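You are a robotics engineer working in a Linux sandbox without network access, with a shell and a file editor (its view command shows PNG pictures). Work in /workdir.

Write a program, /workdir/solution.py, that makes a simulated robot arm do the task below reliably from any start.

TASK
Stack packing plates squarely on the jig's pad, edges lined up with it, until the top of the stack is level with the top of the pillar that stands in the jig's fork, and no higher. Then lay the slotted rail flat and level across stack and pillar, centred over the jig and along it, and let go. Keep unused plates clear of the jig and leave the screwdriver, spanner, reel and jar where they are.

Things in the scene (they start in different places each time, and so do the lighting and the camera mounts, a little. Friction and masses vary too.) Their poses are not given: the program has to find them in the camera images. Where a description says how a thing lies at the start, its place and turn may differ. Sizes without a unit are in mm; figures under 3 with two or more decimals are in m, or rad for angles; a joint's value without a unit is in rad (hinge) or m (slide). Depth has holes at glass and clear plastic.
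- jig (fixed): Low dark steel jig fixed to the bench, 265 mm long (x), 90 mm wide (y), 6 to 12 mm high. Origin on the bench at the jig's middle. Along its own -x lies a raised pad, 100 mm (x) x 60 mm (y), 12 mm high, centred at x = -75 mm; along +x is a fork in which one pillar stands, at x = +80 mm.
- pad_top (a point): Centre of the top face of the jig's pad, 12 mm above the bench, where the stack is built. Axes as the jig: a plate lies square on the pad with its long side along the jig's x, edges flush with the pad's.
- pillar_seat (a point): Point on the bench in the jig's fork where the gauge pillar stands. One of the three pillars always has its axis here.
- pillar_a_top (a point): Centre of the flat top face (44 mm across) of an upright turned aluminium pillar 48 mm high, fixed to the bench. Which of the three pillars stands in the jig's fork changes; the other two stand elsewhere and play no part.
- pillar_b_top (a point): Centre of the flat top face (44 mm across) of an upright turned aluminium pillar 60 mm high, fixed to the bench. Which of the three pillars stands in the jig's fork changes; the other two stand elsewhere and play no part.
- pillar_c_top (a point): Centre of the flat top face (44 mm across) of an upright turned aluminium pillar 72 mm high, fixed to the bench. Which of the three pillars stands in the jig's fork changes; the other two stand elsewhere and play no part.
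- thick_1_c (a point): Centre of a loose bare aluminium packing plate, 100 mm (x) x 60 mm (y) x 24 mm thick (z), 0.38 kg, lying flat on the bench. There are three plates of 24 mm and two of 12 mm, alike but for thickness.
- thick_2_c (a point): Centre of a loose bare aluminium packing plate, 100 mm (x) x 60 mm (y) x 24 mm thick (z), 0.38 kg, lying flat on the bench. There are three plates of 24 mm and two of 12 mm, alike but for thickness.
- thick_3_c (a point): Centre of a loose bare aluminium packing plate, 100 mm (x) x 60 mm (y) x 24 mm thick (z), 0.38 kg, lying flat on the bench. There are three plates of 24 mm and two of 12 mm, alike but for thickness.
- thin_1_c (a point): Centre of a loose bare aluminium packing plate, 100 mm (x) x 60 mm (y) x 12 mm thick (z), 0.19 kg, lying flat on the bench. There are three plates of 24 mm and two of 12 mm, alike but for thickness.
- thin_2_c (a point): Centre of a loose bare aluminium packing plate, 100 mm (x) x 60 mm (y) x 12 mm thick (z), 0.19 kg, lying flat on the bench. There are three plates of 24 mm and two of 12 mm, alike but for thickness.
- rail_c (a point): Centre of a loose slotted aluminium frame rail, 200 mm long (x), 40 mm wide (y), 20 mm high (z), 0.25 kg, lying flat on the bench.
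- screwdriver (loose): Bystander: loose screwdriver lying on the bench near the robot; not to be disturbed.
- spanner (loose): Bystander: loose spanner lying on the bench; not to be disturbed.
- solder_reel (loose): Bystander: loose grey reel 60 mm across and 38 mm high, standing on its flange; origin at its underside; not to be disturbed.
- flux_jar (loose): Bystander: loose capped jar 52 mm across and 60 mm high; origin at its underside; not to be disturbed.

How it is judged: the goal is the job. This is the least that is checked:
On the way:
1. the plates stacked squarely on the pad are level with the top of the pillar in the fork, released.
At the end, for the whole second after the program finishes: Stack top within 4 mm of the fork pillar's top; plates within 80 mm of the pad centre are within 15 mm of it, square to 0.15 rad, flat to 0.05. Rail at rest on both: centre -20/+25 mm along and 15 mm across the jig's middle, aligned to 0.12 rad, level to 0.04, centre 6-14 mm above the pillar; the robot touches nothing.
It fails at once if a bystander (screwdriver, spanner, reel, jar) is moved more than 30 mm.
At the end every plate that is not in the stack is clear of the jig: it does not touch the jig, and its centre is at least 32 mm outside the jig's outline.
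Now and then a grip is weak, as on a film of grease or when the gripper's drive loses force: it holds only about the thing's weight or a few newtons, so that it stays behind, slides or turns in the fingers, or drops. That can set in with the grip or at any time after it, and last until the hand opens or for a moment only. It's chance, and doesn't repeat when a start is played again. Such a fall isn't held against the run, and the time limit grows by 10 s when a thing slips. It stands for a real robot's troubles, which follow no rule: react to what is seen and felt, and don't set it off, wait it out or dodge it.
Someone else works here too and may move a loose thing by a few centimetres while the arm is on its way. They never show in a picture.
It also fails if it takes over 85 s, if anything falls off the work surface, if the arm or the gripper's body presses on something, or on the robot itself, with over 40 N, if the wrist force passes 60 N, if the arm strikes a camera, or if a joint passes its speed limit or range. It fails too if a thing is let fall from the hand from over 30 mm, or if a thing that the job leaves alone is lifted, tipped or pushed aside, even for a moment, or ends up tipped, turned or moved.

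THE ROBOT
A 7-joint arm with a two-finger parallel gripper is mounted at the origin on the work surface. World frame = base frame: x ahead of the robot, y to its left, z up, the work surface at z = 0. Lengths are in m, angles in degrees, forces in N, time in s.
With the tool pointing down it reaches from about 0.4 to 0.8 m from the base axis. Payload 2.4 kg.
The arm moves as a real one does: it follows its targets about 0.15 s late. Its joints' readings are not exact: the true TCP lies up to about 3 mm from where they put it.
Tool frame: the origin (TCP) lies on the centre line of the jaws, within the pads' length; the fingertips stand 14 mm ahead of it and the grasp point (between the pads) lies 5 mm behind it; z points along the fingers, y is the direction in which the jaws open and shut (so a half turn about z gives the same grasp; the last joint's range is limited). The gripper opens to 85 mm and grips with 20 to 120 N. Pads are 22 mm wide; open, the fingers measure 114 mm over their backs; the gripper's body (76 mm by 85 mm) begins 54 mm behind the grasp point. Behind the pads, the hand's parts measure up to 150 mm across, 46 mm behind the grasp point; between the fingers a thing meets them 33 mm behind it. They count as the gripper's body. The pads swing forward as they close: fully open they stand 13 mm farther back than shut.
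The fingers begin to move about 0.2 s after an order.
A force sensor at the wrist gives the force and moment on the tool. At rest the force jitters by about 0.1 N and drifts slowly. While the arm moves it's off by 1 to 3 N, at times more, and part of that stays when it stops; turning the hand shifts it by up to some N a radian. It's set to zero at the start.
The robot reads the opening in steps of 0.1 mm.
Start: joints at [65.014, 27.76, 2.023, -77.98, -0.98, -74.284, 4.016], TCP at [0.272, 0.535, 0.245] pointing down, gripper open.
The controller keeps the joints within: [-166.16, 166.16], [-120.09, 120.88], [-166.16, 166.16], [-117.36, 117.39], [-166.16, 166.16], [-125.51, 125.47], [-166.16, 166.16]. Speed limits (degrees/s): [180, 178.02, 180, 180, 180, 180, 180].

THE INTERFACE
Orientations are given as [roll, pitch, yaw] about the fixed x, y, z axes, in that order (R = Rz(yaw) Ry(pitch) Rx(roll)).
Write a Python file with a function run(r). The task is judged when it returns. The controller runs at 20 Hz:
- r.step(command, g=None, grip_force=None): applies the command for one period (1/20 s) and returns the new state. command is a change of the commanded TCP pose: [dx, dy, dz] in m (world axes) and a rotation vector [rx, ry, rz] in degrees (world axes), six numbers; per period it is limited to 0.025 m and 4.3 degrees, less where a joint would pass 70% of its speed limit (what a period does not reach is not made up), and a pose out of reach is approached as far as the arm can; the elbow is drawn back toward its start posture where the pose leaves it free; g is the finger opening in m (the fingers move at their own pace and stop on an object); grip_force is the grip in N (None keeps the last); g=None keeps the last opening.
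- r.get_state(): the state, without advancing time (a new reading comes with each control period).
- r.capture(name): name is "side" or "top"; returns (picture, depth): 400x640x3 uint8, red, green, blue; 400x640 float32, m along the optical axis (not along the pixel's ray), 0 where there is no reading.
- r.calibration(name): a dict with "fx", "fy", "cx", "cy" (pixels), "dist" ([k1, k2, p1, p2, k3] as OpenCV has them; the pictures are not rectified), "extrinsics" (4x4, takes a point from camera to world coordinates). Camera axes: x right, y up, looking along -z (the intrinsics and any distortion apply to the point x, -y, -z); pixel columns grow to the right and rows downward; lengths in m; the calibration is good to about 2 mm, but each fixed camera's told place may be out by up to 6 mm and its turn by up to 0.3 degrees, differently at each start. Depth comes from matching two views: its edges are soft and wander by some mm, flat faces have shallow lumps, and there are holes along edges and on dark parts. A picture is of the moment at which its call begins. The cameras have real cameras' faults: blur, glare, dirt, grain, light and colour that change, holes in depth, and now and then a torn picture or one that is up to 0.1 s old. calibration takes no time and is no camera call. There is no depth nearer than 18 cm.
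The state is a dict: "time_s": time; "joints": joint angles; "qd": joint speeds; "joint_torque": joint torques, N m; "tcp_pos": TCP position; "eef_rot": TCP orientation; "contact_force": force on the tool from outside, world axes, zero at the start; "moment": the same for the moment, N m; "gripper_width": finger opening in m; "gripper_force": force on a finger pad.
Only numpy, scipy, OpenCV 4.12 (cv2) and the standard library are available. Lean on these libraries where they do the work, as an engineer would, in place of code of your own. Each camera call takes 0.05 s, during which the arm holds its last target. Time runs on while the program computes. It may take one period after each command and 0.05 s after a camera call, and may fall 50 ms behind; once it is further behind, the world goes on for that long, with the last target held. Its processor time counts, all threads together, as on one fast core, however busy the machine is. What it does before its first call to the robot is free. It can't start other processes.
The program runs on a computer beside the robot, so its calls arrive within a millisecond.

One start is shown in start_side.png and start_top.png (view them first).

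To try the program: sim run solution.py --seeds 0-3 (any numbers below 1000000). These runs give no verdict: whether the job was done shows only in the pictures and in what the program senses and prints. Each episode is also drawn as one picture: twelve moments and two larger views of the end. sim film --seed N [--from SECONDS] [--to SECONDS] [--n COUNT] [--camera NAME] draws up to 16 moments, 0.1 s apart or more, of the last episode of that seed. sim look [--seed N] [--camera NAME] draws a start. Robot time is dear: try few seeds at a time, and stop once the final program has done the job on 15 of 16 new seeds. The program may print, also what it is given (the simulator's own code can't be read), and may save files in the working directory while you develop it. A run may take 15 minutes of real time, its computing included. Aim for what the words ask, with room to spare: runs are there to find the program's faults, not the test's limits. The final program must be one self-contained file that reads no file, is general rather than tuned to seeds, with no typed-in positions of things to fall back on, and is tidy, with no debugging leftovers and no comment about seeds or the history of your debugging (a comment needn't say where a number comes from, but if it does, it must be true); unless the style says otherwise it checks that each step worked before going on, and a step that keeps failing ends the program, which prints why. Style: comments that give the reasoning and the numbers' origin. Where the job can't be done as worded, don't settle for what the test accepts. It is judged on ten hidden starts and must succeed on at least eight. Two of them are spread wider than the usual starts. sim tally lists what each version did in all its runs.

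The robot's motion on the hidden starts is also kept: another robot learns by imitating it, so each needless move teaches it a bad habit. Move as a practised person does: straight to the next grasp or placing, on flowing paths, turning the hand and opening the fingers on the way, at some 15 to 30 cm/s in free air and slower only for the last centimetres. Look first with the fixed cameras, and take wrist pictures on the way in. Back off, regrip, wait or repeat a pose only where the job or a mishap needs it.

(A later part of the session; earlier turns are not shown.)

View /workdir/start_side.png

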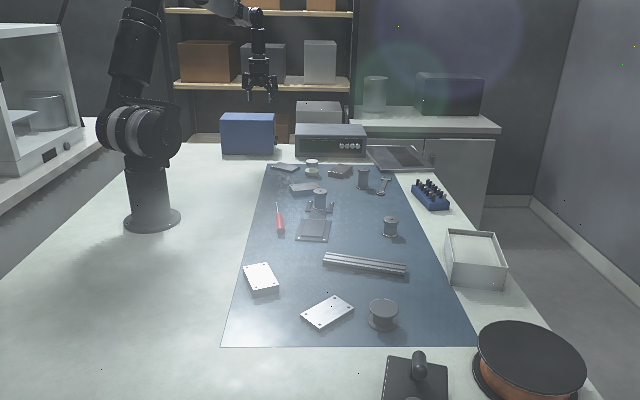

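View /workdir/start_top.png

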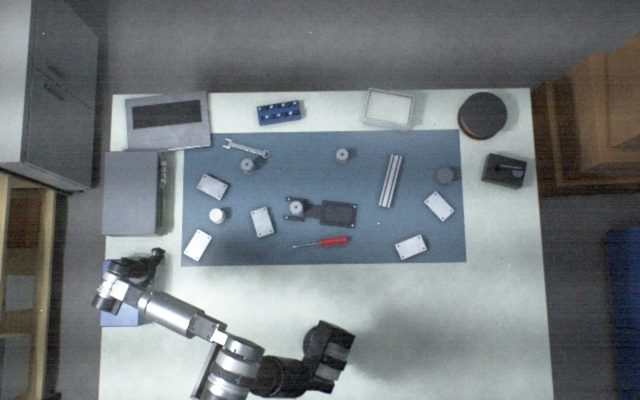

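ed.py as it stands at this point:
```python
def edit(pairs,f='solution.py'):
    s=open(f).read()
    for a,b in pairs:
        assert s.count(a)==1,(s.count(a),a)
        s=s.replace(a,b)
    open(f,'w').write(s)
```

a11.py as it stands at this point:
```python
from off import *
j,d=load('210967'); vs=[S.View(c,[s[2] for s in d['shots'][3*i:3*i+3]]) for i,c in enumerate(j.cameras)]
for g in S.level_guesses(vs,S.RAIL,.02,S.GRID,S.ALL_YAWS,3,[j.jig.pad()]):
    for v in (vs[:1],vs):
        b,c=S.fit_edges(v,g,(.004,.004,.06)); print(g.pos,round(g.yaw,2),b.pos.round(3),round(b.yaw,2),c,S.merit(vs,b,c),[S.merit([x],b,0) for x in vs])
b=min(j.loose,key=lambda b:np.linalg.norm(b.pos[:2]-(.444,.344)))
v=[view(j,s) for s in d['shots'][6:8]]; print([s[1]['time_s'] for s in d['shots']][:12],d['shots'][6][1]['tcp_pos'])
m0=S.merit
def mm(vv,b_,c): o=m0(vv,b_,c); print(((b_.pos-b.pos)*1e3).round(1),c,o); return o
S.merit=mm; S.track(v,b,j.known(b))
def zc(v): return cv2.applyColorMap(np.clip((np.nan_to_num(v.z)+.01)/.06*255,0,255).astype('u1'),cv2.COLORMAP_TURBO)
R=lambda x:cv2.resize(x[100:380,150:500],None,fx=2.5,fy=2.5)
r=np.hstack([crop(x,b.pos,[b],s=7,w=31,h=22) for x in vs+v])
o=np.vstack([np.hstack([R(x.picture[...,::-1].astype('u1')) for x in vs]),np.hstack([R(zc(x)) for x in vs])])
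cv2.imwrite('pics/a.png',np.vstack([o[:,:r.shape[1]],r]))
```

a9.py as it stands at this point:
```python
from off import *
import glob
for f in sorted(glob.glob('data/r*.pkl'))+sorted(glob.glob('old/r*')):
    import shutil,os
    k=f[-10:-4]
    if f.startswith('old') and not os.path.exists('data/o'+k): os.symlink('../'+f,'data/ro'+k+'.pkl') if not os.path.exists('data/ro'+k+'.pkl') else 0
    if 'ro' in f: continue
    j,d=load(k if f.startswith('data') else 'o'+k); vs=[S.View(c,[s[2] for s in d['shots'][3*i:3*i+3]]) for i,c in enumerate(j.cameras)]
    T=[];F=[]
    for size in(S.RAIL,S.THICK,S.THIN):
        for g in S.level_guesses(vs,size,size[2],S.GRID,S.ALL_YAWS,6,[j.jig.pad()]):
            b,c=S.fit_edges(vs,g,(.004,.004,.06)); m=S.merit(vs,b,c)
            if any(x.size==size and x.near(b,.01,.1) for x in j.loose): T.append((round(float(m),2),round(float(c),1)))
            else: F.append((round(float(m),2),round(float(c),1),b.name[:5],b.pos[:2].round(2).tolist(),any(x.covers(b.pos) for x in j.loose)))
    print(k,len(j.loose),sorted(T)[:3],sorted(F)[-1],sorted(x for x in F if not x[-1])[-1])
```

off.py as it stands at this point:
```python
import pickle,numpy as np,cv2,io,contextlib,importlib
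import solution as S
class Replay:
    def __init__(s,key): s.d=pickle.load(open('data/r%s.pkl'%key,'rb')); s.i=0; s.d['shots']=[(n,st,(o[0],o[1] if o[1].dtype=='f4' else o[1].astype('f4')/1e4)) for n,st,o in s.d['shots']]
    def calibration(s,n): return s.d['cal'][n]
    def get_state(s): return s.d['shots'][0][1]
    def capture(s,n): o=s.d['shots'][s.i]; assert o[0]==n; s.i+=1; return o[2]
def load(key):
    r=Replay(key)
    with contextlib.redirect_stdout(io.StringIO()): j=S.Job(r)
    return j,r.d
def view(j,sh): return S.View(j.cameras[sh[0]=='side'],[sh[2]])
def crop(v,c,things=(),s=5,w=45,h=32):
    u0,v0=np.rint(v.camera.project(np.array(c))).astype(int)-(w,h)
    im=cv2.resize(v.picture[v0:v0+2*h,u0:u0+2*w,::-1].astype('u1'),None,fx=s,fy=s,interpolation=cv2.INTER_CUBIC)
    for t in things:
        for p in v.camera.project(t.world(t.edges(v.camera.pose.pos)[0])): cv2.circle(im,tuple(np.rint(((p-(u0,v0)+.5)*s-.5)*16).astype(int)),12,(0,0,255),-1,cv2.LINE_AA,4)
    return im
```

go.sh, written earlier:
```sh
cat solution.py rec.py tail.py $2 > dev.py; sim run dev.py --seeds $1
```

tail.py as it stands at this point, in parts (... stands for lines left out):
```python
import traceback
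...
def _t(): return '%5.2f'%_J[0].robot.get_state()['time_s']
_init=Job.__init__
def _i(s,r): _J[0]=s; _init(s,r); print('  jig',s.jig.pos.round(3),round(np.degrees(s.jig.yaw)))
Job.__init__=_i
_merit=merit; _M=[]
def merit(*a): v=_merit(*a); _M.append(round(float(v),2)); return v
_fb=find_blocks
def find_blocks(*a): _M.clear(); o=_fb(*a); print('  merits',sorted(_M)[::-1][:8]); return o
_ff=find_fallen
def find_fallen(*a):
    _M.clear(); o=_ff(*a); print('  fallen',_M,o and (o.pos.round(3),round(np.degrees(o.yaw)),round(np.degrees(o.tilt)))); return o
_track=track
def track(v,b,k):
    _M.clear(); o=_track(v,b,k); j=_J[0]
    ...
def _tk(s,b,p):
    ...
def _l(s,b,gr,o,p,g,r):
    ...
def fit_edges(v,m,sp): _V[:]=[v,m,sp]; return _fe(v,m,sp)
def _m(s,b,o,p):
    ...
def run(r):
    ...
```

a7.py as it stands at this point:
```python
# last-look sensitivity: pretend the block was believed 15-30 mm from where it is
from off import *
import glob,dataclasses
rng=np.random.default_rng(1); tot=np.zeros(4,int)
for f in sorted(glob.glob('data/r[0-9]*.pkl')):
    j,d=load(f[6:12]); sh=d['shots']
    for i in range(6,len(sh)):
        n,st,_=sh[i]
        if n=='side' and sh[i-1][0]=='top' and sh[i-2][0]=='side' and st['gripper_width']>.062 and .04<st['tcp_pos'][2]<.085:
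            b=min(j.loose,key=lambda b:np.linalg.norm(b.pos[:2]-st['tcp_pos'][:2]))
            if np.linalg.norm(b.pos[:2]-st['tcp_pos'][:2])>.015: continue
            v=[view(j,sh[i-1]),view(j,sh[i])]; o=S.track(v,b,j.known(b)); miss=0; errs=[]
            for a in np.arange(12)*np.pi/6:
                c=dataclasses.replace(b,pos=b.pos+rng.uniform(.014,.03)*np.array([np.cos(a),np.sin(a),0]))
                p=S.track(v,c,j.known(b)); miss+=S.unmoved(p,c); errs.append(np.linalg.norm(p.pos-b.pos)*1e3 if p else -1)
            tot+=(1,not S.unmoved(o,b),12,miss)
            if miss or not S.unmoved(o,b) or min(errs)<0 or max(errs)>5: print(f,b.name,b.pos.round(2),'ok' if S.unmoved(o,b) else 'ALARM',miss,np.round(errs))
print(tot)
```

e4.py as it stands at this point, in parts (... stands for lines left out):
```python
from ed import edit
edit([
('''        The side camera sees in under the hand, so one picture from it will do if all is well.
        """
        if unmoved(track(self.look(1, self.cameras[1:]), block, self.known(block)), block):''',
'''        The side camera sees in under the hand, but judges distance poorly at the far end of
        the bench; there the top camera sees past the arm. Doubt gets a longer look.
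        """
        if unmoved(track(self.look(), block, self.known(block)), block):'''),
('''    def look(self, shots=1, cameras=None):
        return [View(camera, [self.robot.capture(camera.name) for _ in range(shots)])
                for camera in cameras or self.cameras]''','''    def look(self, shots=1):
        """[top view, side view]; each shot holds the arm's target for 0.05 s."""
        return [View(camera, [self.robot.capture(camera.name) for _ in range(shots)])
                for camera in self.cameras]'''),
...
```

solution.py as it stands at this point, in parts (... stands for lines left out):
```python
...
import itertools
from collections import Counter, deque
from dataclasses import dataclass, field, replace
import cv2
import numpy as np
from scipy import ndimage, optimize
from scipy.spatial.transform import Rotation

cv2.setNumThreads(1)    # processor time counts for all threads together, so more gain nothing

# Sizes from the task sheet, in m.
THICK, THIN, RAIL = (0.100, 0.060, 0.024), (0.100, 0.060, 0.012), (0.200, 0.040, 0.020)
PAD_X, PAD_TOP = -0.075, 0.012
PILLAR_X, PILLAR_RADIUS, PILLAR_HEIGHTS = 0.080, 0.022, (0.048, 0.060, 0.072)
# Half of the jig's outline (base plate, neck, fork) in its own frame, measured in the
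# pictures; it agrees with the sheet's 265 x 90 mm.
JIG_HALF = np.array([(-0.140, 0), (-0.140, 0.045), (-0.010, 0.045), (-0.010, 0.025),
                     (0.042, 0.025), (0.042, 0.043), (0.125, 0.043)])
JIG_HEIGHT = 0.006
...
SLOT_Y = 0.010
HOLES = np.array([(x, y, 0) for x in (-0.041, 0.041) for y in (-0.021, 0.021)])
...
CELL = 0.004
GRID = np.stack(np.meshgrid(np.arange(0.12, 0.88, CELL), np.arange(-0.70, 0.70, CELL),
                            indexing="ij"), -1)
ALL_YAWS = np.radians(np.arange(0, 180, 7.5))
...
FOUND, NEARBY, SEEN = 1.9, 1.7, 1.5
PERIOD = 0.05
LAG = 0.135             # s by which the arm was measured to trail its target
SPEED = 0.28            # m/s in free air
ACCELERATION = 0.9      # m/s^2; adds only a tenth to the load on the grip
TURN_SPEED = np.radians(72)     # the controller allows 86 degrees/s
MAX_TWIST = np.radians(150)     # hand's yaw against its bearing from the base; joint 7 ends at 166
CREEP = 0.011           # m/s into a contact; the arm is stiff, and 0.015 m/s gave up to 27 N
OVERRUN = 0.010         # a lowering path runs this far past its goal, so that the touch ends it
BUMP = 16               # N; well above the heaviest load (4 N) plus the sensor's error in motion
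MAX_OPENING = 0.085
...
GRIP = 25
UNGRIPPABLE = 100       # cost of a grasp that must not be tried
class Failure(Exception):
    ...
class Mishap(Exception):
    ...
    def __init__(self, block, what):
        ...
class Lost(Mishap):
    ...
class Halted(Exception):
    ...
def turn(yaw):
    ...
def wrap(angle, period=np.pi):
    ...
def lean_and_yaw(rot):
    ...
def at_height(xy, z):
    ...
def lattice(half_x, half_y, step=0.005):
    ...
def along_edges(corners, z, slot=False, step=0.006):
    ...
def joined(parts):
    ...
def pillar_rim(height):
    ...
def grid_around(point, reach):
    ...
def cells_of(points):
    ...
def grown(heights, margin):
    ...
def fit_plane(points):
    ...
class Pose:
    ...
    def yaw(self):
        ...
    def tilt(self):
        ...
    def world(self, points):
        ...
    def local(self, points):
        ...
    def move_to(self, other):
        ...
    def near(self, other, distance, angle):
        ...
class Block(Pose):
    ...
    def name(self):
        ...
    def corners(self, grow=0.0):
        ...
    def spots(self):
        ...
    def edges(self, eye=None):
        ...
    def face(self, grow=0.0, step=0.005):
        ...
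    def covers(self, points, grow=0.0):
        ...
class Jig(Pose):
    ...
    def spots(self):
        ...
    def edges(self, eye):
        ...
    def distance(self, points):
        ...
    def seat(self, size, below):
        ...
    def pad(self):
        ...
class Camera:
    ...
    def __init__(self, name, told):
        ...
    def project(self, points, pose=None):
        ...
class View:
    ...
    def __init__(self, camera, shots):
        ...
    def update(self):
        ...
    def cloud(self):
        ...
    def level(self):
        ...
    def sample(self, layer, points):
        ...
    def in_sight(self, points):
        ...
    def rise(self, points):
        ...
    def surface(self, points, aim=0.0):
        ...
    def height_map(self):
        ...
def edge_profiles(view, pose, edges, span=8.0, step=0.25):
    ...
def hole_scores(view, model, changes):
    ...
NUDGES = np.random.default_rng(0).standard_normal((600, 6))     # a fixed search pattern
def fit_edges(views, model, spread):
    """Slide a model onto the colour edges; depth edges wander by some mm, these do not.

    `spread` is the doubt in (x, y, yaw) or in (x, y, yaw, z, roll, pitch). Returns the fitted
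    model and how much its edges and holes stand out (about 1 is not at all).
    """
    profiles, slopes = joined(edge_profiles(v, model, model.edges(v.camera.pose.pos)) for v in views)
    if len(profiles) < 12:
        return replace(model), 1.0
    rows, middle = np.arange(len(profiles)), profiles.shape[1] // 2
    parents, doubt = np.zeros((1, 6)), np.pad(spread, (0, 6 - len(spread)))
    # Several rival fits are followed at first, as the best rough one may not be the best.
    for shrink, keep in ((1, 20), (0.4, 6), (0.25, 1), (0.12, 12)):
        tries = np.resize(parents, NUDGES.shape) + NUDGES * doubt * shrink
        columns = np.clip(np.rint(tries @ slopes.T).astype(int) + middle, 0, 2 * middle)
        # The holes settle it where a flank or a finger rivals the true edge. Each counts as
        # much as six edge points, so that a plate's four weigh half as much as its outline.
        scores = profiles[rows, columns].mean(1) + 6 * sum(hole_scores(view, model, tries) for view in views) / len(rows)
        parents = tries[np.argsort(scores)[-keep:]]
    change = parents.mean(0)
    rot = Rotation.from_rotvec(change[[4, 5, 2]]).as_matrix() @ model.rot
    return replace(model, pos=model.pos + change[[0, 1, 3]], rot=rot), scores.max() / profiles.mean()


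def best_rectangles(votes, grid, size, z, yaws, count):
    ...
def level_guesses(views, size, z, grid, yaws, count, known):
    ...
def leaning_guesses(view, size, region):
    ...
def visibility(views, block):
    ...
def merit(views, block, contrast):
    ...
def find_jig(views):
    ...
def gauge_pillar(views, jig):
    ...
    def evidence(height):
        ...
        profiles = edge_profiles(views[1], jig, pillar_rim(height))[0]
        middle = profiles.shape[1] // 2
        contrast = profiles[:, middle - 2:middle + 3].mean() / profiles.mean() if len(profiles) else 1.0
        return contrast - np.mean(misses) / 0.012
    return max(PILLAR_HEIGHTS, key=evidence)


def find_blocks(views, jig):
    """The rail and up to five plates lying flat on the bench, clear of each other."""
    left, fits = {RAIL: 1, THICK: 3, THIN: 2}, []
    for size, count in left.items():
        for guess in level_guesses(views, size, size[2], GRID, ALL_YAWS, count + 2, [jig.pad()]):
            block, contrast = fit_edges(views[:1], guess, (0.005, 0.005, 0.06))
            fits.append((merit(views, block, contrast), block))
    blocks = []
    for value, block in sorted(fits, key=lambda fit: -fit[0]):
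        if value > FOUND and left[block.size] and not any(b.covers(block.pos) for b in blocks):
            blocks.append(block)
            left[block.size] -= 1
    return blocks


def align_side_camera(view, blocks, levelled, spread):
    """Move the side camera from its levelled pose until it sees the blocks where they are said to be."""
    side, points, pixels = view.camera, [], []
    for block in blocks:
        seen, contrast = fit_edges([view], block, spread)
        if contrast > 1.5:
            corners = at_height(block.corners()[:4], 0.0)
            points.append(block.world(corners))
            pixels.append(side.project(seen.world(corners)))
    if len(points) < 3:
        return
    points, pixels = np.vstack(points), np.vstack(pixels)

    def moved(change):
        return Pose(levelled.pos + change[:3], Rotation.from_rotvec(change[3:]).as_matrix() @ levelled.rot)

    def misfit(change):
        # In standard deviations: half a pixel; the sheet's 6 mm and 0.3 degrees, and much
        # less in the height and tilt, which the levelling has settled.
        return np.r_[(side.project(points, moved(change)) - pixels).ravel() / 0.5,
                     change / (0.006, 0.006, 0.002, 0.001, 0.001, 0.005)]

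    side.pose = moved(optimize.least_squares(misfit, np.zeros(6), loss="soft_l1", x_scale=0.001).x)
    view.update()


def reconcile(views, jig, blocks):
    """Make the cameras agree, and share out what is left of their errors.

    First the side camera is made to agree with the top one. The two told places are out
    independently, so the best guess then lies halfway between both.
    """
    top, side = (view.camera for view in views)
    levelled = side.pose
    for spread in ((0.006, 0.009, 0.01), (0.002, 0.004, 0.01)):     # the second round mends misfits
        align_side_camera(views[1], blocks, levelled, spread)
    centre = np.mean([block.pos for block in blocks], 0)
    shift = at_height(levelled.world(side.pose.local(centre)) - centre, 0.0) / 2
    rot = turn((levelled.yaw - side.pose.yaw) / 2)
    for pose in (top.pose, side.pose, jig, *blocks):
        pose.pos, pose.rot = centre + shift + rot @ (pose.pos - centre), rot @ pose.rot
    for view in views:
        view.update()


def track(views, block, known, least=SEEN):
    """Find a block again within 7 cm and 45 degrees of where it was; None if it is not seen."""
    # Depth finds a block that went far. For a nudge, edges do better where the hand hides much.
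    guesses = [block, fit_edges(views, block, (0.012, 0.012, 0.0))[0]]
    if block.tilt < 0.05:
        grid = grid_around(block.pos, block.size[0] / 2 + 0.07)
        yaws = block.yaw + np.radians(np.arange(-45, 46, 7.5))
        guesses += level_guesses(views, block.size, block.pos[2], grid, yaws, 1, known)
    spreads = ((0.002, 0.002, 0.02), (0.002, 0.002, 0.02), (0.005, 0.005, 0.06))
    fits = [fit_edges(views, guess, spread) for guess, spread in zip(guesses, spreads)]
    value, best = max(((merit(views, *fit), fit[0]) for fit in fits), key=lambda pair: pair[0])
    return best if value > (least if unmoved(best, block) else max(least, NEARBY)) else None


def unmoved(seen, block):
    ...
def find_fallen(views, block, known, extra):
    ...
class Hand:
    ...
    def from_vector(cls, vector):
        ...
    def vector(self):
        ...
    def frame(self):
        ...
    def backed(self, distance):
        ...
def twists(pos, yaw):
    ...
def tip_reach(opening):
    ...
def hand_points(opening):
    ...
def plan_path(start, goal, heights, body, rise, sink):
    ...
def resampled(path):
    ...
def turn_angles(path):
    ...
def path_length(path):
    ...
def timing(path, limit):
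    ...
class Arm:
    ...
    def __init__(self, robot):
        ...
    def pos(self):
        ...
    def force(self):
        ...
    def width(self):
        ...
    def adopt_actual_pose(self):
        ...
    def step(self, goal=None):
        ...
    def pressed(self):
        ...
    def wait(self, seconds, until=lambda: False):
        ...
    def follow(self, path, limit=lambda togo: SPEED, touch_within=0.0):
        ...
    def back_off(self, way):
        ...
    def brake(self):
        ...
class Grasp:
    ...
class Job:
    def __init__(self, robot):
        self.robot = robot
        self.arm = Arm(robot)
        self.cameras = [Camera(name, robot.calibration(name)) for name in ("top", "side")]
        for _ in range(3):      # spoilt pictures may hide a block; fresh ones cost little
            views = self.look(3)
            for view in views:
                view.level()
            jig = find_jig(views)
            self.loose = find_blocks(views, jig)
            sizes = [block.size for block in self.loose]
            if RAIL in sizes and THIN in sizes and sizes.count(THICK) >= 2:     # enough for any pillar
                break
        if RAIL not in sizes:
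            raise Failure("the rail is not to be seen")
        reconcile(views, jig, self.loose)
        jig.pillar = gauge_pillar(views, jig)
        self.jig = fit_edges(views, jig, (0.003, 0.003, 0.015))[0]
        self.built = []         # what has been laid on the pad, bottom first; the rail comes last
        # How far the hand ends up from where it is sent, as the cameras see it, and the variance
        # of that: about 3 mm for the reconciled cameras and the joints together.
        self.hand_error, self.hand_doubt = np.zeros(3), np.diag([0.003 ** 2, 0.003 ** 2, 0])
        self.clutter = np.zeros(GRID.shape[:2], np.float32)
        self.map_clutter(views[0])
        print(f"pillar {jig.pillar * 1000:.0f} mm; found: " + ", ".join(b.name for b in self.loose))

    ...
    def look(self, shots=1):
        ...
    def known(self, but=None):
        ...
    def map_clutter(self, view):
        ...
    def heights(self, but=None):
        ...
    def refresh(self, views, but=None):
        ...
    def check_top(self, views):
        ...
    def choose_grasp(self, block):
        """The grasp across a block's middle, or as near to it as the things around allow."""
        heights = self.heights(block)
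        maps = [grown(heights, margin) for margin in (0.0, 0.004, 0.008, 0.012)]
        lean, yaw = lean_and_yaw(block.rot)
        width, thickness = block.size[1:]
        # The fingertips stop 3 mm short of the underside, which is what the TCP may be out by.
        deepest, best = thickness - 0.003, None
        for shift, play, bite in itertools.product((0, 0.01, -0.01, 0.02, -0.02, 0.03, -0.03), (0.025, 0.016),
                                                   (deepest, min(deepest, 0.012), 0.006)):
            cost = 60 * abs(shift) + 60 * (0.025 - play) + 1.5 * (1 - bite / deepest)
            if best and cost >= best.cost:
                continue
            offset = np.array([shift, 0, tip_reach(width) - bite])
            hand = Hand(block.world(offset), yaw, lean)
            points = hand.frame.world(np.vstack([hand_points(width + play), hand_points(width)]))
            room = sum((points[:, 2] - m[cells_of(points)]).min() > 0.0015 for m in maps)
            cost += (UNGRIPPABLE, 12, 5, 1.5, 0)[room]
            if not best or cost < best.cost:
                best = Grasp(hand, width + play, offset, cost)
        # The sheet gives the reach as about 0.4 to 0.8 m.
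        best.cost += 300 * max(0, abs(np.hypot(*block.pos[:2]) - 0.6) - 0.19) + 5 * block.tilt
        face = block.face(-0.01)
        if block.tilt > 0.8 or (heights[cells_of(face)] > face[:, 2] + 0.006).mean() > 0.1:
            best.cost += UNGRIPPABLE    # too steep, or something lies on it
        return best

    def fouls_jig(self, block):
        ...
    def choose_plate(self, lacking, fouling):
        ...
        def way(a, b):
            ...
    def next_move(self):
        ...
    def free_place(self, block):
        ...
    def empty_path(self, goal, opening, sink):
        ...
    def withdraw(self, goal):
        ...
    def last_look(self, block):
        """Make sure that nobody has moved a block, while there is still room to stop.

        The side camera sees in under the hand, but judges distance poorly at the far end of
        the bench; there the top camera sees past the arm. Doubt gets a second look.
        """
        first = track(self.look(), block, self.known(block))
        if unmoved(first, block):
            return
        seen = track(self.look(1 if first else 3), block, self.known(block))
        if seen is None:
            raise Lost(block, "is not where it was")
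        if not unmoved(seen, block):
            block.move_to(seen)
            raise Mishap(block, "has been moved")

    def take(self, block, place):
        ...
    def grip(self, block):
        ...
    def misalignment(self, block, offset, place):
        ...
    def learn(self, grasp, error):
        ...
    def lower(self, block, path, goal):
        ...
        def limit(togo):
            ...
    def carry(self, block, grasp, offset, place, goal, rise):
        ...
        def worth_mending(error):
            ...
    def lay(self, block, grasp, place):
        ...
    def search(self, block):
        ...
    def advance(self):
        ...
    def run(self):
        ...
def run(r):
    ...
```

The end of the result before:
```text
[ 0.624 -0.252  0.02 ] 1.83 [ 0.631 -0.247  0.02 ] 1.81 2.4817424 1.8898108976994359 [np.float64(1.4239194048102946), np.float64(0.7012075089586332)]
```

```bash
cd /workdir; cat > e9.py <<'E'
from ed import edit
s=open('solution.py').read()
a=s.index("def find_blocks"); b=s.index("def align_side_camera")
s=s[:a]+'''def best_blocks(views, fits, least):
    """The best of some (block, contrast) fits that are clear of each other, up to a full set."""
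    blocks, left = [], dict(STOCK)
    for value, block in sorted(((merit(views, *fit), fit[0]) for fit in fits), key=lambda pair: -pair[0]):
        if value > least and left[block.size] and not any(b.covers(block.pos) for b in blocks):
            blocks.append(block)
            left[block.size] -= 1
    return blocks


'''+s[b:]
a=s.index("def track(")
s=s[:a]+'''def survey(views):
    """Correct the cameras, and find the jig and the blocks lying flat on the bench."""
    for view in views:
        view.level()
    jig = find_jig(views)
    fits = [fit_edges(views[:1], guess, (0.005, 0.005, 0.06)) for size, count in STOCK.items()
            for guess in level_guesses(views, size, size[2], GRID, ALL_YAWS, count + 2, [jig.pad()])]
    # The cameras may still differ by a centimetre, which lowers every merit. So a lenient pick
    # serves to reconcile them, and the real one follows.
    landmarks = best_blocks(views, fits, NEARBY)
    if landmarks:
        reconcile(views, landmarks, [jig] + [block for block, _ in fits])
    jig.pillar = gauge_pillar(views, jig)
    return fit_edges(views, jig, (0.003, 0.003, 0.015))[0], best_blocks(views, fits, FOUND)


'''+s[a:]
a=s.index("        self.cameras = [Camera"); b=s.index("        self.built = []")
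s=s[:a]+'''        for _ in range(3):      # spoilt pictures may hide a block; fresh ones cost little
            self.cameras = [Camera(name, robot.calibration(name)) for name in ("top", "side")]
            views = self.look(3)
            self.jig, self.loose = survey(views)
            sizes = [block.size for block in self.loose]
            if RAIL in sizes and THIN in sizes and sizes.count(THICK) >= 2:     # enough for any pillar
                break
        if RAIL not in sizes:
            raise Failure("the rail is not to be seen")
'''+s[b:]
open('solution.py','w').write(s)
edit([("{jig.pillar * 1000","{self.jig.pillar * 1000"),
("def reconcile(views, jig, blocks):","def reconcile(views, blocks, things):"),
('''First the side camera is made to agree with the top one. The two told places are out
    independently, so the best guess then lies halfway between both.''','''First the side camera is made to agree with the top one on `blocks`. The two told places are
    out independently, so the best guess lies halfway: both, and `things`, are moved there.'''),
("(top.pose, side.pose, jig, *blocks)","(top.pose, side.pose, *things)"),
("PAD_X, PAD_TOP =","STOCK = {RAIL: 1, THICK: 3, THIN: 2}\nPAD_X, PAD_TOP ="),
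])
edit([('''_fb=find_blocks
def find_blocks(*a): _M.clear(); o=_fb(*a); print(''','''_fb=best_blocks
def best_blocks(*a): _M.clear(); o=_fb(*a); print(''')],'tail.py')
E
python3 e9.py;  python3 a11.py | tail -3; python3 a7.py; python3 a9.py | cut -c1-100
```

```text
[-2.5  1.8  0. ] 2.0943687 2.1661394413229775
[-0.2 19.3  0. ] 2.3332543 2.2075064826906736
[-0.4 18.1  0. ] 2.375928 2.2149271423597536
data/r210967.pkl thick plate [0.44 0.34 0.02] ALARM 1 [18. 17. 18. 19. 17. 19. 18. 19. 17. 18. 19. 17.]
data/r210967.pkl thick plate [0.44 0.34 0.02] ok 1 [18. 19. 18. 18. 18. 19. 18. 17.  4. 19. 18. 18.]
data/r221968.pkl thick plate [ 0.51 -0.45  0.02] ALARM 0 [27. 27. 27. 27. 27. 27. 27. 27. 27. 27. 27. 27.]
data/r221968.pkl thick plate [ 0.51 -0.45  0.02] ALARM 0 [27. 27. 27. 27. 27. 27. 27. 27. 27. 27. 27. 27.]
data/r230377.pkl thin plate [0.64 0.22 0.01] ok 1 [ 2. 13. 14. 14.  1.  2. 14. 14. 14. 15. 15.  2.]
data/r237234.pkl thick plate [0.35 0.35 0.02] ok 2 [ 1.  1.  0.  1.  0.  0.  1.  0. 15. 16.  0.  1.]
[ 63   3 756   5]
203724 6 [(2.39, 3.0), (2.46, 2.7), (2.49, 2.7)] (1.63, 2.1, 'thick', [0.76, 0.46], False) (1.63, 2.
206184 6 [(2.6, 2.6), (2.61, 2.7), (2.63, 3.1)] (1.77, 1.8, 'thin ', [0.61, 0.44], False) (1.77, 1.8
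206641 6 [(2.5, 3.2), (2.61, 2.6), (2.8, 3.2)] (1.68, 2.0, 'thin ', [0.61, -0.39], True) (1.64, 1.8,
206777 6 [(2.49, 2.7), (2.58, 3.3), (2.67, 3.5)] (1.52, 1.4, 'thin ', [0.62, 0.49], False) (1.52, 1.
210132 6 [(2.6, 2.9), (2.63, 3.0), (2.69, 2.6)] (1.65, 2.0, 'thin ', [0.77, 0.44], False) (1.65, 2.0
210157 6 [(2.52, 2.9), (2.55, 3.1), (2.58, 2.5)] (1.68, 1.8, 'thin ', [0.58, 0.47], False) (1.68, 1.
210967 6 [(2.44, 3.0), (2.45, 2.6), (2.59, 3.1)] (1.61, 1.9, 'thick', [0.6, 0.47], False) (1.61, 1.9
212765 6 [(2.3, 2.8), (2.61, 2.6), (2.63, 3.2)] (1.52, 1.7, 'thin ', [0.61, 0.44], False) (1.52, 1.7
218810 6 [(2.3, 2.3), (2.58, 3.2), (2.59, 3.5)] (1.47, 0.9, 'rail', [0.2, 0.61], False) (1.47, 0.9, 
221237 6 [(2.52, 3.1), (2.68, 2.9), (2.7, 3.3)] (1.63, 1.8, 'thick', [0.26, 0.63], False) (1.63, 1.8
221968 6 [(2.36, 2.8), (2.38, 3.1), (2.6, 2.8)] (1.5, 0.9, 'rail', [0.21, 0.61], False) (1.5, 0.9, '
230377 6 [(2.21, 3.1), (2.65, 3.2), (2.68, 2.6)] (1.71, 1.8, 'thin ', [0.6, 0.5], False) (1.71, 1.8,
230933 6 [(2.35, 3.5), (2.39, 3.1), (2.43, 2.5)] (1.54, 2.1, 'thin ', [0.77, 0.45], False) (1.54, 2.
231062 6 [(2.2, 3.1), (2.35, 2.6), (2.41, 3.2)] (1.5, 2.1, 'thin ', [0.78, 0.44], False) (1.5, 2.1, 
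231596 6 [(2.28, 2.9), (2.45, 2.9), (2.58, 3.1)] (1.58, 2.0, 'thick', [0.62, -0.33], True) (1.38, 1.
233509 6 [(2.41, 2.8), (2.44, 3.0), (2.54, 3.5)] (1.62, 2.4, 'thin ', [0.76, 0.46], False) (1.62, 2.
235179 6 [(2.33, 3.0), (2.5, 3.0), (2.63, 2.8)] (1.52, 2.4, 'rail', [0.6, -0.23], False) (1.52, 2.4,
235751 6 [(2.31, 2.4), (2.32, 3.1), (2.39, 3.1)] (1.59, 2.0, 'thin ', [0.61, 0.44], False) (1.59, 2.
236029 6 [(2.42, 3.2), (2.44, 3.2), (2.48, 2.5)] (1.63, 1.6, 'thin ', [0.57, 0.49], False) (1.63, 1.
237234 6 [(2.19, 2.5), (2.36, 2.7), (2.44, 2.6)] (1.46, 1.5, 'rail', [0.74, 0.5], False) (1.46, 1.5,
```

```bash
cd /workdir; cat > a7.py <<'E'
from off import *
import glob,dataclasses
rng=np.random.default_rng(1); n=miss=none=alarm=0; E=[];E0=[]
for f in sorted(glob.glob('data/r[0-9]*.pkl')):
    j,d=load(f[6:12]); sh=d['shots']
    for i in range(6,len(sh)):
        nm,st,_=sh[i]
        if nm=='side' and sh[i-1][0]=='top' and sh[i-2][0]=='side' and st['gripper_width']>.062 and .04<st['tcp_pos'][2]<.085:
            b=min(j.loose,key=lambda b:np.linalg.norm(b.pos[:2]-st['tcp_pos'][:2]))
            if np.linalg.norm(b.pos[:2]-st['tcp_pos'][:2])>.015 or b.pos[1]<0: continue
            if '210967' in f and b.pos[1]>.3: b=dataclasses.replace(b,pos=b.pos+(0,.018,0))
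            v=[view(j,sh[i-1]),view(j,sh[i])]; o=S.track(v,b,j.known(b)[:0]); alarm+=not S.unmoved(o,b); E0.append(np.linalg.norm(o.pos-b.pos)*1e3 if o else 99)
            for a in np.arange(16)*np.pi/8:
                c=dataclasses.replace(b,pos=b.pos+rng.uniform(.014,.022)*np.array([np.cos(a),np.sin(a),0]))
                p=S.track(v,c,[]); n+=1; miss+=S.unmoved(p,c); none+=p is None
                if p: E.append(np.linalg.norm(p.pos-b.pos)*1e3)
print('n',n,'miss',miss,'none',none,'alarm',alarm,'err',np.percentile(E,[50,90,97]).round(1),np.sort(E0)[-4:].round(1))
E
python3 a7.py; cp solution.py bak1.py; cat > e10.py <<'E'
from ed import edit
edit([
('''    profiles, slopes = joined(edge_profiles(v, model, model.edges(v.camera.pose.pos)) for v in views)
''','''    parts = [edge_profiles(view, model, model.edges(view.camera.pose.pos)) for view in views]
    profiles, slopes = joined(parts)
'''),
('''    rows, middle = np.arange(len(profiles)), profiles.shape[1] // 2
''','''    # Each view has one vote, whatever its exposure, as long as it sees 16 points (10 cm) of edge.
    weights = [1 / (max(len(p), 16) * p.mean()) if len(p) else 0 for p, _ in parts]
    profiles = np.vstack([p * weight for (p, _), weight in zip(parts, weights)])
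    rows, middle = np.arange(len(profiles)), profiles.shape[1] // 2
'''),
('''profiles[rows, columns].mean(1) + 6 * sum(hole_scores(view, model, tries) for view in views) / len(rows)''',
'''profiles[rows, columns].sum(1) + 6 * sum(weight * hole_scores(view, model, tries)
                                                          for view, weight in zip(views, weights))'''),
("scores.max() / profiles.mean()","scores.max() / profiles.mean(1).sum()"),
("self.look(1 if first else 3)","self.look(3)"),
('''        first = track(self.look(), block, self.known(block))
        if unmoved(first, block):''','''        if unmoved(track(self.look(), block, self.known(block)), block):'''),
("Doubt gets a second look.","Doubt gets a longer look."),
])
E
python3 e10.py; python3 a7.py;  python3 a11.py | tail -3
```

```text
n 512 miss 5 none 0 alarm 0 err [ 0.8  2.5 13.5] [2.6 2.6 3.3 3.4]
n 512 miss 2 none 0 alarm 0 err [0.7 1.8 3. ] [1.6 1.9 2.3 2.8]
[-2.   4.8  0. ] 2.1475503 2.230234829145994
[ 0.1 18.7  0. ] 2.714009 2.3328183645869123
[-0.3 18.1  0. ] 2.720293 2.3448205677417913
```

```bash
cd /workdir; python3 - <<'E'
from ed import edit
edit([("""itertools.product((0, 0.01, -0.01, 0.02, -0.02, 0.03, -0.03), (0.025, 0.016),
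                                                   (deepest, min(deepest, 0.012), 0.006)):""","itertools.product(shifts, plays, bites):"),
("""        deepest, best = thickness - 0.003, None
""","""        deepest, best = thickness - 0.003, None
        bites = (deepest, min(deepest, 0.012), 0.006)
        shifts = 0.01 * np.array([0, 1, -1, 2, -2, 3, -3, 4, -4])   # along the block
        plays = (0.025, 0.016)      # opening less width; the first is all there is for a plate
"""),
("        bites = (deepest","        bites = (deepest") ,
("            cost += (UNGRIPPABLE, 12, 5, 1.5, 0)[room]","            cost += (UNGRIPPABLE, 12, 5, 1.5, 0)[room]      # no room at all, or 0, 4, 8, 12 mm"),
])
E
awk 'length>120{print FILENAME":"FNR": "length}' solution.py; python3 -m pyflakes solution.py 2>&1 | head; sed -n '/^class Job/,$p' solution.py; sh go.sh 31-32 | grep -v drawn
```

```text
solution.py:1122: 122
class Job:
    def __init__(self, robot):
        self.robot = robot
        self.arm = Arm(robot)
        for _ in range(3):      # spoilt pictures may hide a block; fresh ones cost little
            self.cameras = [Camera(name, robot.calibration(name)) for name in ("top", "side")]
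            views = self.look(3)
            self.jig, self.loose = survey(views)
            sizes = [block.size for block in self.loose]
            if RAIL in sizes and THIN in sizes and sizes.count(THICK) >= 2:     # enough for any pillar
                break
        if RAIL not in sizes:
            raise Failure("the rail is not to be seen")
        self.built = []         # what has been laid on the pad, bottom first; the rail comes last
        # How far the hand ends up from where it is sent, as the cameras see it, and the variance
        # of that: about 3 mm for the reconciled cameras and the joints together.
        self.hand_error, self.hand_doubt = np.zeros(3), np.diag([0.003 ** 2, 0.003 ** 2, 0])
        self.clutter = np.zeros(GRID.shape[:2], np.float32)
        self.map_clutter(views[0])
        print(f"pillar {self.jig.pillar * 1000:.0f} mm; found: " + ", ".join(b.name for b in self.loose))

    # ---- knowing the scene

    def look(self, shots=1):
        """[top view, side view]; each shot holds the arm's target for 0.05 s."""
        return [View(camera, [self.robot.capture(camera.name) for _ in range(shots)])
                for camera in self.cameras]

    def known(self, but=None):
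        """Everything block-shaped whose place is known."""
        return [b for b in self.loose + self.built + [self.jig.pad()] if b is not but]

    def map_clutter(self, view):
        """Map the height of everything but the blocks; hidden places keep what was known."""
        heights = view.height_map()
        heights[heights < 0.014] = 0        # lumps in the top camera's depth can pass 10 mm
        # The spanner and the screwdriver's shaft are too low for depth, but they are narrow
        # and, in red, brighter than the blue mat. Their 4 mm height is a guess.
        red = view.sample(view.picture[..., 0], at_height(GRID, 0.0)).astype(np.uint8)
        bright = cv2.medianBlur(red, 3) > 1.12 * cv2.medianBlur(red, 15) + 5
        heights[bright & (heights == 0)] = 0.004
        off_jig = self.jig.distance(GRID)
        keep = np.isnan(heights) | (off_jig < 0.006)
        for block in self.known():
            keep |= block.covers(GRID, 0.012)
        self.clutter = np.where(keep, self.clutter, heights).astype(np.float32)
        self.clutter[off_jig == 0] = JIG_HEIGHT
        pillar = np.linalg.norm(GRID - self.jig.world((PILLAR_X, 0, 0))[:2], axis=-1) < PILLAR_RADIUS
        self.clutter[pillar] = self.jig.pillar

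    def heights(self, but=None):
        heights = self.clutter.copy()
        for block in self.known(but):
            points = block.face(-0.001, 0.0025)
            np.maximum.at(heights, cells_of(points), points[:, 2].astype(np.float32))
        return heights

    def refresh(self, views, but=None):
        """Note loose blocks that have moved; for the rest the earlier, clearer sighting stands."""
        for block in self.loose:
            if block is not but and visibility(views, block) > 0.8:
                seen = track(views, block, self.known(block))
                if seen and not unmoved(seen, block):
                    block.move_to(seen)

    def check_top(self, views):
        """Check the uppermost thing laid. If it is out of line it counts as loose again."""
        block = self.built[-1]
        if any(block.covers(b.face(), 0.005).any() for b in self.loose):
            return      # what lies on it is dealt with first
        if block.size != RAIL and visibility(views, block) < 0.4:
            return      # hidden by the arm; its touchdown has vouched for it
        seat = self.jig.seat(block.size, sum(b.size[2] for b in self.built[:-1]))
        # Half of what the job tolerates, which is 15 mm and, for the rail, 0.12 rad.
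        in_line = lambda seen: seen is not None and seen.near(seat, 0.0075, 0.06)
        seen = track(views, block, self.known(block))
        if not in_line(seen):   # one picture may be torn, so doubt gets a second look
            seen = track(self.look(3), block, self.known(block))
        if not in_line(seen):
            self.loose.append(self.built.pop())
            if seen is None:
                raise Lost(block, "is not seen where it was laid")
            block.move_to(seen)
            raise Mishap(block, "lies out of line")

    # ---- deciding

    def choose_grasp(self, block):
        """The grasp across a block's middle, or as near to it as the things around allow."""
        heights = self.heights(block)
        maps = [grown(heights, margin) for margin in (0.0, 0.004, 0.008, 0.012)]
        lean, yaw = lean_and_yaw(block.rot)
        width, thickness = block.size[1:]
        # The fingertips stop 3 mm short of the underside, which is what the TCP may be out by.
        deepest, best = thickness - 0.003, None
        bites = (deepest, min(deepest, 0.012), 0.006)
        shifts = 0.01 * np.array([0, 1, -1, 2, -2, 3, -3, 4, -4])   # along the block
        plays = (0.025, 0.016)      # opening less width; the first is all there is for a plate
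        for shift, play, bite in itertools.product(shifts, plays, bites):
            cost = 60 * abs(shift) + 60 * (0.025 - play) + 1.5 * (1 - bite / deepest)
            if best and cost >= best.cost:
                continue
            offset = np.array([shift, 0, tip_reach(width) - bite])
            hand = Hand(block.world(offset), yaw, lean)
            points = hand.frame.world(np.vstack([hand_points(width + play), hand_points(width)]))
            room = sum((points[:, 2] - m[cells_of(points)]).min() > 0.0015 for m in maps)
            cost += (UNGRIPPABLE, 12, 5, 1.5, 0)[room]      # no room at all, or 0, 4, 8, 12 mm
            if not best or cost < best.cost:
                best = Grasp(hand, width + play, offset, cost)
        # The sheet gives the reach as about 0.4 to 0.8 m.
        best.cost += 300 * max(0, abs(np.hypot(*block.pos[:2]) - 0.6) - 0.19) + 5 * block.tilt
        face = block.face(-0.01)
        if block.tilt > 0.8 or (heights[cells_of(face)] > face[:, 2] + 0.006).mean() > 0.1:
            best.cost += UNGRIPPABLE    # too steep, or something lies on it
        return best

    def fouls_jig(self, block):
        """Spare plates must be off the jig with their centres 32 mm out; a few mm are added."""
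        return self.jig.distance(block.pos) < 0.037 or self.jig.distance(block.face()).min() < 0.003

    def choose_plate(self, lacking, fouling):
        """The first of the set of plates that makes up the lacking height at the least cost.

        Costs are in seconds. A plate on the jig has to be moved anyway, so using it is a gain.
        """
        def way(a, b):
            return np.linalg.norm((a.pos - b.pos)[:2]) / SPEED + 0.4 * abs(wrap(a.yaw - b.yaw)) / TURN_SPEED

        pad = self.jig.pad()
        grasp_costs = {b: self.choose_grasp(b).cost for b in self.loose if b.size != RAIL}
        costs = {b: 3 + cost + 2 * way(b, pad) - 12 * (b in fouling)
                 for b, cost in grasp_costs.items() if cost < UNGRIPPABLE}
        plans = [(sum(costs[b] for b in chosen) + way(self.arm.target, first) - way(pad, first)
                  - 5 * (first in fouling[:1]), first)
                 for count in range(1, 6) for chosen in itertools.combinations(costs, count)
                 if abs(sum(b.size[2] for b in chosen) - lacking) < 0.001 for first in chosen]
        if not plans:
            raise Failure(f"no plates that can be gripped make up the last {lacking * 1000:.0f} mm")
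        return min(plans, key=lambda plan: plan[0])[1]

    def next_move(self):
        """The block to move next and its seat (None for a place out of the way), or None."""
        below = sum(b.size[2] for b in self.built if b.size != RAIL)
        lacking = self.jig.pillar - PAD_TOP - below
        fouling = sorted((b for b in self.loose if self.fouls_jig(b)), key=lambda b: -b.pos[2])
        if lacking > 0.001:
            block = self.choose_plate(lacking, fouling)
            in_the_way = [b for b in fouling if b is not block and self.jig.pad().covers(b.face(), 0.02).any()]
            return (in_the_way[0], None) if in_the_way else (block, self.jig.seat(block.size, below))
        spare = [b for b in fouling if b.size != RAIL]
        if spare:
            return spare[0], None
        if self.built[-1].size == RAIL:
            return None
        for block in self.loose:
            if block.size == RAIL:
                return block, self.jig.seat(RAIL, below)
        raise Failure("the rail is not to be found")

    def free_place(self, block):
        """The nearest bare place on the bench for a block and the fingers beside it."""
        room = ndimage.distance_transform_edt(self.heights(block) == 0) * CELL
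        spots = GRID[(room > block.size[0] / 2 + 0.025) & (self.jig.distance(GRID) > 0.09)
                     & (abs(np.linalg.norm(GRID, axis=-1) - 0.58) < 0.14)]
        if not len(spots):
            raise Failure(f"there is no room to put the {block.name} aside")
        spot = spots[np.linalg.norm(spots - block.pos[:2], axis=1).argmin()]
        return Block(at_height(spot, block.size[2]), turn(block.yaw), block.size)

    # ---- acting

    def empty_path(self, goal, opening, sink):
        """A path for the empty hand, which first backs off whatever is between its fingers."""
        heights, body, frame = self.heights(), hand_points(opening), self.arm.target.frame
        between = heights[cells_of(frame.world(lattice(0.011, 0.035)))].max()
        rise = float(np.clip(between + 0.008 - frame.world(body)[:, 2].min(), 0, 0.045))
        return plan_path(self.arm.target, goal, heights, body, rise, sink), rise

    def withdraw(self, goal):
        try:
            for _ in self.arm.follow(self.empty_path(goal, self.arm.opening, 0.0)[0]):
                pass
        except Halted as why:
            raise Failure(f"the withdrawing hand {why}") from None
        self.arm.wait(LAG)

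    def last_look(self, block):
        """Make sure that nobody has moved a block, while there is still room to stop.

        The side camera sees in under the hand, but judges distance poorly at the far end of
        the bench; there the top camera sees past the arm. Doubt gets a longer look.
        """
        if unmoved(track(self.look(), block, self.known(block)), block):
            return
        seen = track(self.look(3), block, self.known(block))
        if seen is None:
            raise Lost(block, "is not where it was")
        if not unmoved(seen, block):
            block.move_to(seen)
            raise Mishap(block, "has been moved")

    def take(self, block, place):
        """Reach for a block and grip it; returns the grasp."""
        arm, grasp = self.arm, self.choose_grasp(block)
        if grasp.cost >= UNGRIPPABLE:
            raise Failure(f"the fingers cannot get at the {block.name}")
        grasp.hand.pos = grasp.hand.pos - self.hand_error
        # Of the two ways round, take the one with the least turning there and on to the place.
        grasp.hand.yaw = min(twists(block.pos, grasp.hand.yaw), key=lambda yaw: (
            abs(yaw - arm.target.yaw) + abs(twists(place.pos, place.yaw) - yaw).min()))
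        level = tip_reach(grasp.opening) - grasp.offset[2]      # way to go with the tips at its top
        path, rise = self.empty_path(grasp.hand, max(grasp.opening, arm.opening), level + 0.012)
        length, looked = path_length(path)[-1], False
        arm.opening = max(arm.opening, grasp.opening) if rise == 0 else arm.opening
        arm.wait(0.8, lambda: rise == 0 or arm.width > arm.opening - 0.008)     # last block is free
        try:
            for togo in arm.follow(path, lambda togo: 0.07 + 2.5 * np.maximum(togo - level, 0)):
                if length - togo >= rise:
                    arm.opening = grasp.opening
                if not looked and togo < level + 0.022:
                    looked = True
                    self.last_look(block)
                if togo < level + 0.004:    # only after a slip can the fingers still be opening
                    arm.wait(1.0, lambda: arm.width > grasp.opening - 0.004)
        except Halted as why:
            self.withdraw(arm.target.backed(0.04))
            raise Lost(block, f"was not reached: the hand {why}") from None

        try:
            self.grip(block)
        except Mishap:
            arm.opening = grasp.opening
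            arm.wait(1.0, lambda: arm.width > grasp.opening - 0.005)
            raise
        return grasp

    def grip(self, block):
        arm, width = self.arm, block.size[1]
        # Told to close 12 mm too far, the fingers show at once when the block has gone, yet
        # hardly swing down after it.
        arm.opening = width - 0.012
        arm.step()
        if self.built:      # the fingers take 0.4 s to close and the arm is off the jig: look now
            views = self.look()
            self.check_top(views)
            self.refresh(views, but=block)
        arm.wait(1.0, lambda: arm.width < width + 0.001 and arm.state["gripper_force"] > GRIP / 2)
        if abs(arm.width - width) > 0.003:
            raise Lost(block, "was not caught between the fingers")

    def misalignment(self, block, offset, place):
        """(shift, turn) by which the held block is out of line with its place below.

        This takes in the joints' errors and the cameras' alike. The slanting side view needs
        the block's height, which the arm supplies. None if it is not clearly seen hanging free.
        """
        arm, views = self.arm, self.look()
        arm.state = self.robot.get_state()
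        rot = turn(arm.target.yaw)
        expected = Block(arm.pos + self.hand_error - rot @ offset, rot, block.size)
        seen = track(views, expected, [], least=FOUND)
        # Between the jaws it can only be far out lengthways, and not by more than 4 cm.
        if arm.pressed() or seen is None or (abs(expected.local(seen.pos)[:2]) > (0.04, 0.015)).any():
            return None
        return at_height(seen.pos - place.pos, 0.0), wrap(seen.yaw - place.yaw)

    def learn(self, grasp, error):
        """Kalman update of the hand's error from a held block's misalignment.

        The jaws centre a block, so across them the misalignment is the hand's error, good to
        about 1 mm. Along the block it is that error here less what it was at the grasp, and
        less certain (3 mm), as the side camera looks that way and the block may have slid.
        """
        along, across, _ = self.arm.target.frame.rot.T
        model = np.array([across, along - grasp.hand.frame.rot[:, 0]])
        gain = self.hand_doubt @ model.T @ np.linalg.inv(model @ self.hand_doubt @ model.T + np.diag([0.001, 0.003]) ** 2)
        self.hand_error = self.hand_error + gain @ (across @ error, along @ error)
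        self.hand_doubt = self.hand_doubt - gain @ model @ self.hand_doubt

    def lower(self, block, path, goal):
        """Follow a path that runs on past the goal until the block is felt to rest.

        Yields the way still to go to the goal after each period.
        """
        def limit(togo):
            # A block may have slid down by nearly its thickness and still be held. The wrist
            # was measured to get about 1 N per mm/s of impact, so stay under 35 mm/s that far.
            height = np.maximum(togo - OVERRUN - 0.001, 0)
            slide = block.size[2] - 0.007
            return np.where(height < slide, CREEP + (0.035 - CREEP) * height / slide, 0.035 + 6 * (height - slide))

        arm = self.arm
        for togo in arm.follow(path, limit, touch_within=OVERRUN + 0.03):
            if arm.width < block.size[1] - 0.004:
                block.pos, arm.opening = arm.pos, block.size[1] + 0.025
                arm.brake()
                raise Lost(block, "slipped out of the fingers")
            # At the expected height a light touch will do. Higher up the block has slid or
            # turned in the grip, and a firmer push (10 N) lays it flat.
            at_goal = arm.pos[2] - goal.pos[2] < 0.003
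            if togo < OVERRUN + 0.03 and (arm.force[2] > 10 or at_goal and arm.pressed()):
                return
            yield togo - OVERRUN
        raise Failure(f"the {block.name} found nothing to rest on")

    def carry(self, block, grasp, offset, place, goal, rise):
        """Bring the held block down on its place, lining it up in the last millimetres."""
        def worth_mending(error):
            # About twice the scatter of the measurement; less is not worth a move.
            return error is not None and (np.linalg.norm(error[0]) > 0.003 or abs(error[1]) > 0.03)

        arm, looked = self.arm, False
        underside = lattice(block.size[0] / 2, block.size[1] / 2, 0.008) - offset - (0, 0, block.size[2])
        body = np.vstack([hand_points(block.size[1]), underside])
        path = plan_path(arm.target, goal.backed(-OVERRUN), self.heights(block), body, rise, OVERRUN + rise + 0.002)
        for togo in self.lower(block, path, goal):
            if not looked and togo < 0.0045:
                looked, error = True, self.misalignment(block, offset, place)
                if worth_mending(error):    # a stale picture of a sinking block misleads; now it rests
                    error = self.misalignment(block, offset, place)
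                if error is not None and np.linalg.norm(error[0]) < 0.012:  # more is not the hand's
                    self.learn(grasp, error[0])
                if worth_mending(error):
                    break
        else:
            return
        goal = Hand(at_height(arm.pos - error[0], goal.pos[2]), goal.yaw - error[1])
        over = replace(goal, pos=at_height(goal.pos, arm.target.pos[2]))
        path = resampled(np.array([hand.vector for hand in (arm.target, over, goal.backed(-OVERRUN))]))
        for _ in self.lower(block, path, goal):
            pass

    def lay(self, block, grasp, place):
        """Carry the held block to its place, feel it touch down and start to let go."""
        arm = self.arm
        offset = arm.target.frame.rot.T @ block.rot @ grasp.offset  # the frames may be a half turn apart
        yaw = min(twists(place.pos, place.yaw), key=lambda y: abs(y - arm.target.yaw))
        goal = Hand(place.pos + turn(yaw) @ offset - self.hand_error, yaw)
        for rise in (0.010, 0.030, 0.050):      # after a halt, go higher
            try:
                self.carry(block, grasp, offset, place, goal, rise)
                break
            except Halted as why:
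                print(f"carrying the {block.name}, the hand {why}")
        else:
            raise Failure(f"the {block.name} cannot be brought to its place")
        arm.opening = block.size[1] + 0.018
        # The target runs ahead of the hand; taking it back takes the pressure off.
        arm.step(replace(arm.target, pos=at_height(arm.target.pos, arm.pos[2] + 0.0005)))
        block.move_to(place)

    def search(self, block):
        """Find a block that has gone astray, moving the arm out of view only if need be."""
        arm = self.arm
        arm.wait(0.3)       # a fall of 10 cm takes 0.15 s; let it bounce and settle
        for aside in (False, True):
            if aside:
                # 0.6 rad round the base takes the whole arm off the spot in the top picture,
                # and toward +y it is behind the spot for the side camera as well.
                bearing = np.arctan2(block.pos[1], block.pos[0])
                spot = turn(bearing + (0.6 if bearing < 0.35 else -0.6)) @ (0.5, 0, 0.18)
                self.withdraw(Hand(spot, min(twists(spot, arm.target.yaw), key=lambda y: abs(y - arm.target.yaw))))
            views = self.look(3)
            extra = np.nan_to_num(views[0].height_map() - grown(self.heights(block), 0.004))
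            found = find_fallen(views, block, self.known(block), extra)
            # With the arm above it, only a block lying plainly on the bench is trusted.
            if found and not aside and abs(found.pos[2] - block.size[2]) < 1e-6 and not self.fouls_jig(found):
                block.move_to(found)
                return
        if found:
            block.move_to(found)
        else:
            print(f"the {block.name} is not found lying so that it can be gripped")
            self.loose.remove(block)
        self.refresh(views, but=block)
        self.map_clutter(views[0])

    def advance(self):
        """Do the next thing that the job needs. Returns True when there is none left."""
        arm, move = self.arm, self.next_move()
        if move is None:
            arm.wait(0.8, lambda: arm.width > arm.opening - 0.008)
            self.withdraw(arm.target.backed(0.07))
            views = self.look()
            self.check_top(views)
            self.refresh(views)
            return self.next_move() is None
        block, seat = move
        place = seat or self.free_place(block)
        # A block that slipped out at the last moment may have fallen right into its seat.
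        if not (seat and block.near(seat, 0.004, 0.04) and block.tilt < 0.04):
            self.lay(block, self.take(block, place), place)
        if seat:
            self.loose.remove(block)
            self.built.append(block)
        return False

    def run(self):
        mishaps = Counter()
        while True:
            try:
                if self.advance():
                    return
            except Mishap as mishap:
                print(f"{self.arm.state['time_s']:.1f} s: {mishap}")
                mishaps[mishap.block] += 1
                if mishaps[mishap.block] > 5:
                    raise Failure(f"six tries went wrong; at the last, {mishap}") from None
                if isinstance(mishap, Lost):
                    self.search(mishap.block)


def run(r):
    try:
        Job(r).run()
        print("done: the stack is level with the pillar and the rail lies across both")
    except Failure as failure:
        print(f"stopped: {failure}")
seed 31: ran (8.29 s, 0.64 s of it while the program computed)
  peaks (forces smoothed over 0.04 s; joint_speed as a share of its limit): {'wrist_N': 8.44, 'joint_speed': 0.22}; upsets: ['thick_1 was moved 18 mm at 1.7 s']
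  printed:
      merits [2.87, 2.8, 2.51, 2.31, 2.3, 1.9, 1.49, 1.43]
      merits [2.96, 2.73, 2.73, 2.69, 2.54, 2.45, 1.52, 1.4]
    pillar 72 mm; found: thin plate, thick plate, thick plate, thin plate, thick plate, rail
      jig [ 0.495 -0.062  0.   ] 89
        2.49 track thick plate 2 [2.3, 2.43, 2.44] (array([ 0.2, 18. ]), np.float64(0.1))
        2.79 track thick plate 2 [2.26, 2.25, 2.28] (array([ 0.2, 18. ]), np.float64(0.3))
    2.4 s: the thick plate has been moved
        3.94 took thick plate [0.443 0.363 0.024] cost 0.0 
    Traceback (most recent call last):
      File "/workdir/dev.py", line 1314, in run
        try: _run(r)
             ~~~~^^^
      File "/workdir/dev.py", line 1261, in run
        Job(r).run()
        ~~~~~~~~~~^^
      File "/workdir/dev.py", line 1248, in run
        if self.advance():
           ~~~~~~~~~~~~^^
      File "/workdir/dev.py", line 1238, in advance
        self.lay(block, self.take(block, place), place)
        ~~~~~~~~^^^^^^^^^^^^^^^^^^^^^^^^^^^^^^^^^^^^^^^
      File "/workdir/dev.py", line 1187, in lay
        self.carry(block, grasp, offset, place, goal, rise)
        ~~~~~~~~~~^^^^^^^^^^^^^^^^^^^^^^^^^^^^^^^^^^^^^^^^^
      File "/workdir/dev.py", line 1303, in _l
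        _ca(s,b,gr,o,p,g,r); e=(s.arm.pos-g.pos)*1e3
        ~~~^^^^^^^^^^^^^^^^
      File "/workdir/dev.py", line 1164, in carry
        looked, error = True, self.misalignment(block, offset, place)
                              ~~~~~~~~~~~~~~~~~^^^^^^^^^^^^^^^^^^^^^^
      File "/workdir/dev.py", line 1309, in _m
        _M.clear(); e=_mi(s,b,o,p); v,m,sp=_V
                      ~~~^^^^^^^^^
      File "/workdir/dev.py", line 1107, in misalignment
        seen = track(views, expected, [], least=FOUND)
    TypeError: track() got an unexpected keyword argument 'least'
    
    key 210967
seed 32: ran (7.49 s, 0.64 s of it while the program computed)
  peaks (forces smoothed over 0.04 s; joint_speed as a share of its limit): {'wrist_N': 9.52, 'joint_speed': 0.35}
  printed:
      merits [2.88, 2.84, 2.78, 2.75, 2.46, 2.3, 1.43, 1.43]
      merits [3.0, 2.98, 2.88, 2.86, 2.73, 2.46, 1.44, 1.3]
    pillar 72 mm; found: thin plate, thick plate, thick plate, thin plate, thick plate, rail
      jig [ 0.524 -0.039  0.   ] 83
        3.84 took thick plate [0.461 0.166 0.024] cost 0.0 
    Traceback (most recent call last):
      File "/workdir/dev.py", line 1314, in run
        try: _run(r)
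             ~~~~^^^
      File "/workdir/dev.py", line 1261, in run
        Job(r).run()
        ~~~~~~~~~~^^
      File "/workdir/dev.py", line 1248, in run
        if self.advance():
           ~~~~~~~~~~~~^^
      File "/workdir/dev.py", line 1238, in advance
        self.lay(block, self.take(block, place), place)
        ~~~~~~~~^^^^^^^^^^^^^^^^^^^^^^^^^^^^^^^^^^^^^^^
      File "/workdir/dev.py", line 1187, in lay
        self.carry(block, grasp, offset, place, goal, rise)
        ~~~~~~~~~~^^^^^^^^^^^^^^^^^^^^^^^^^^^^^^^^^^^^^^^^^
      File "/workdir/dev.py", line 1303, in _l
        _ca(s,b,gr,o,p,g,r); e=(s.arm.pos-g.pos)*1e3
        ~~~^^^^^^^^^^^^^^^^
      File "/workdir/dev.py", line 1164, in carry
        looked, error = True, self.misalignment(block, offset, place)
                              ~~~~~~~~~~~~~~~~~^^^^^^^^^^^^^^^^^^^^^^
      File "/workdir/dev.py", line 1309, in _m
        _M.clear(); e=_mi(s,b,o,p); v,m,sp=_V
                      ~~~^^^^^^^^^
      File "/workdir/dev.py", line 1107, in misalignment
        seen = track(views, expected, [], least=FOUND)
    TypeError: track() got an unexpected keyword argument 'least'
    
    key 224875
2 run
```

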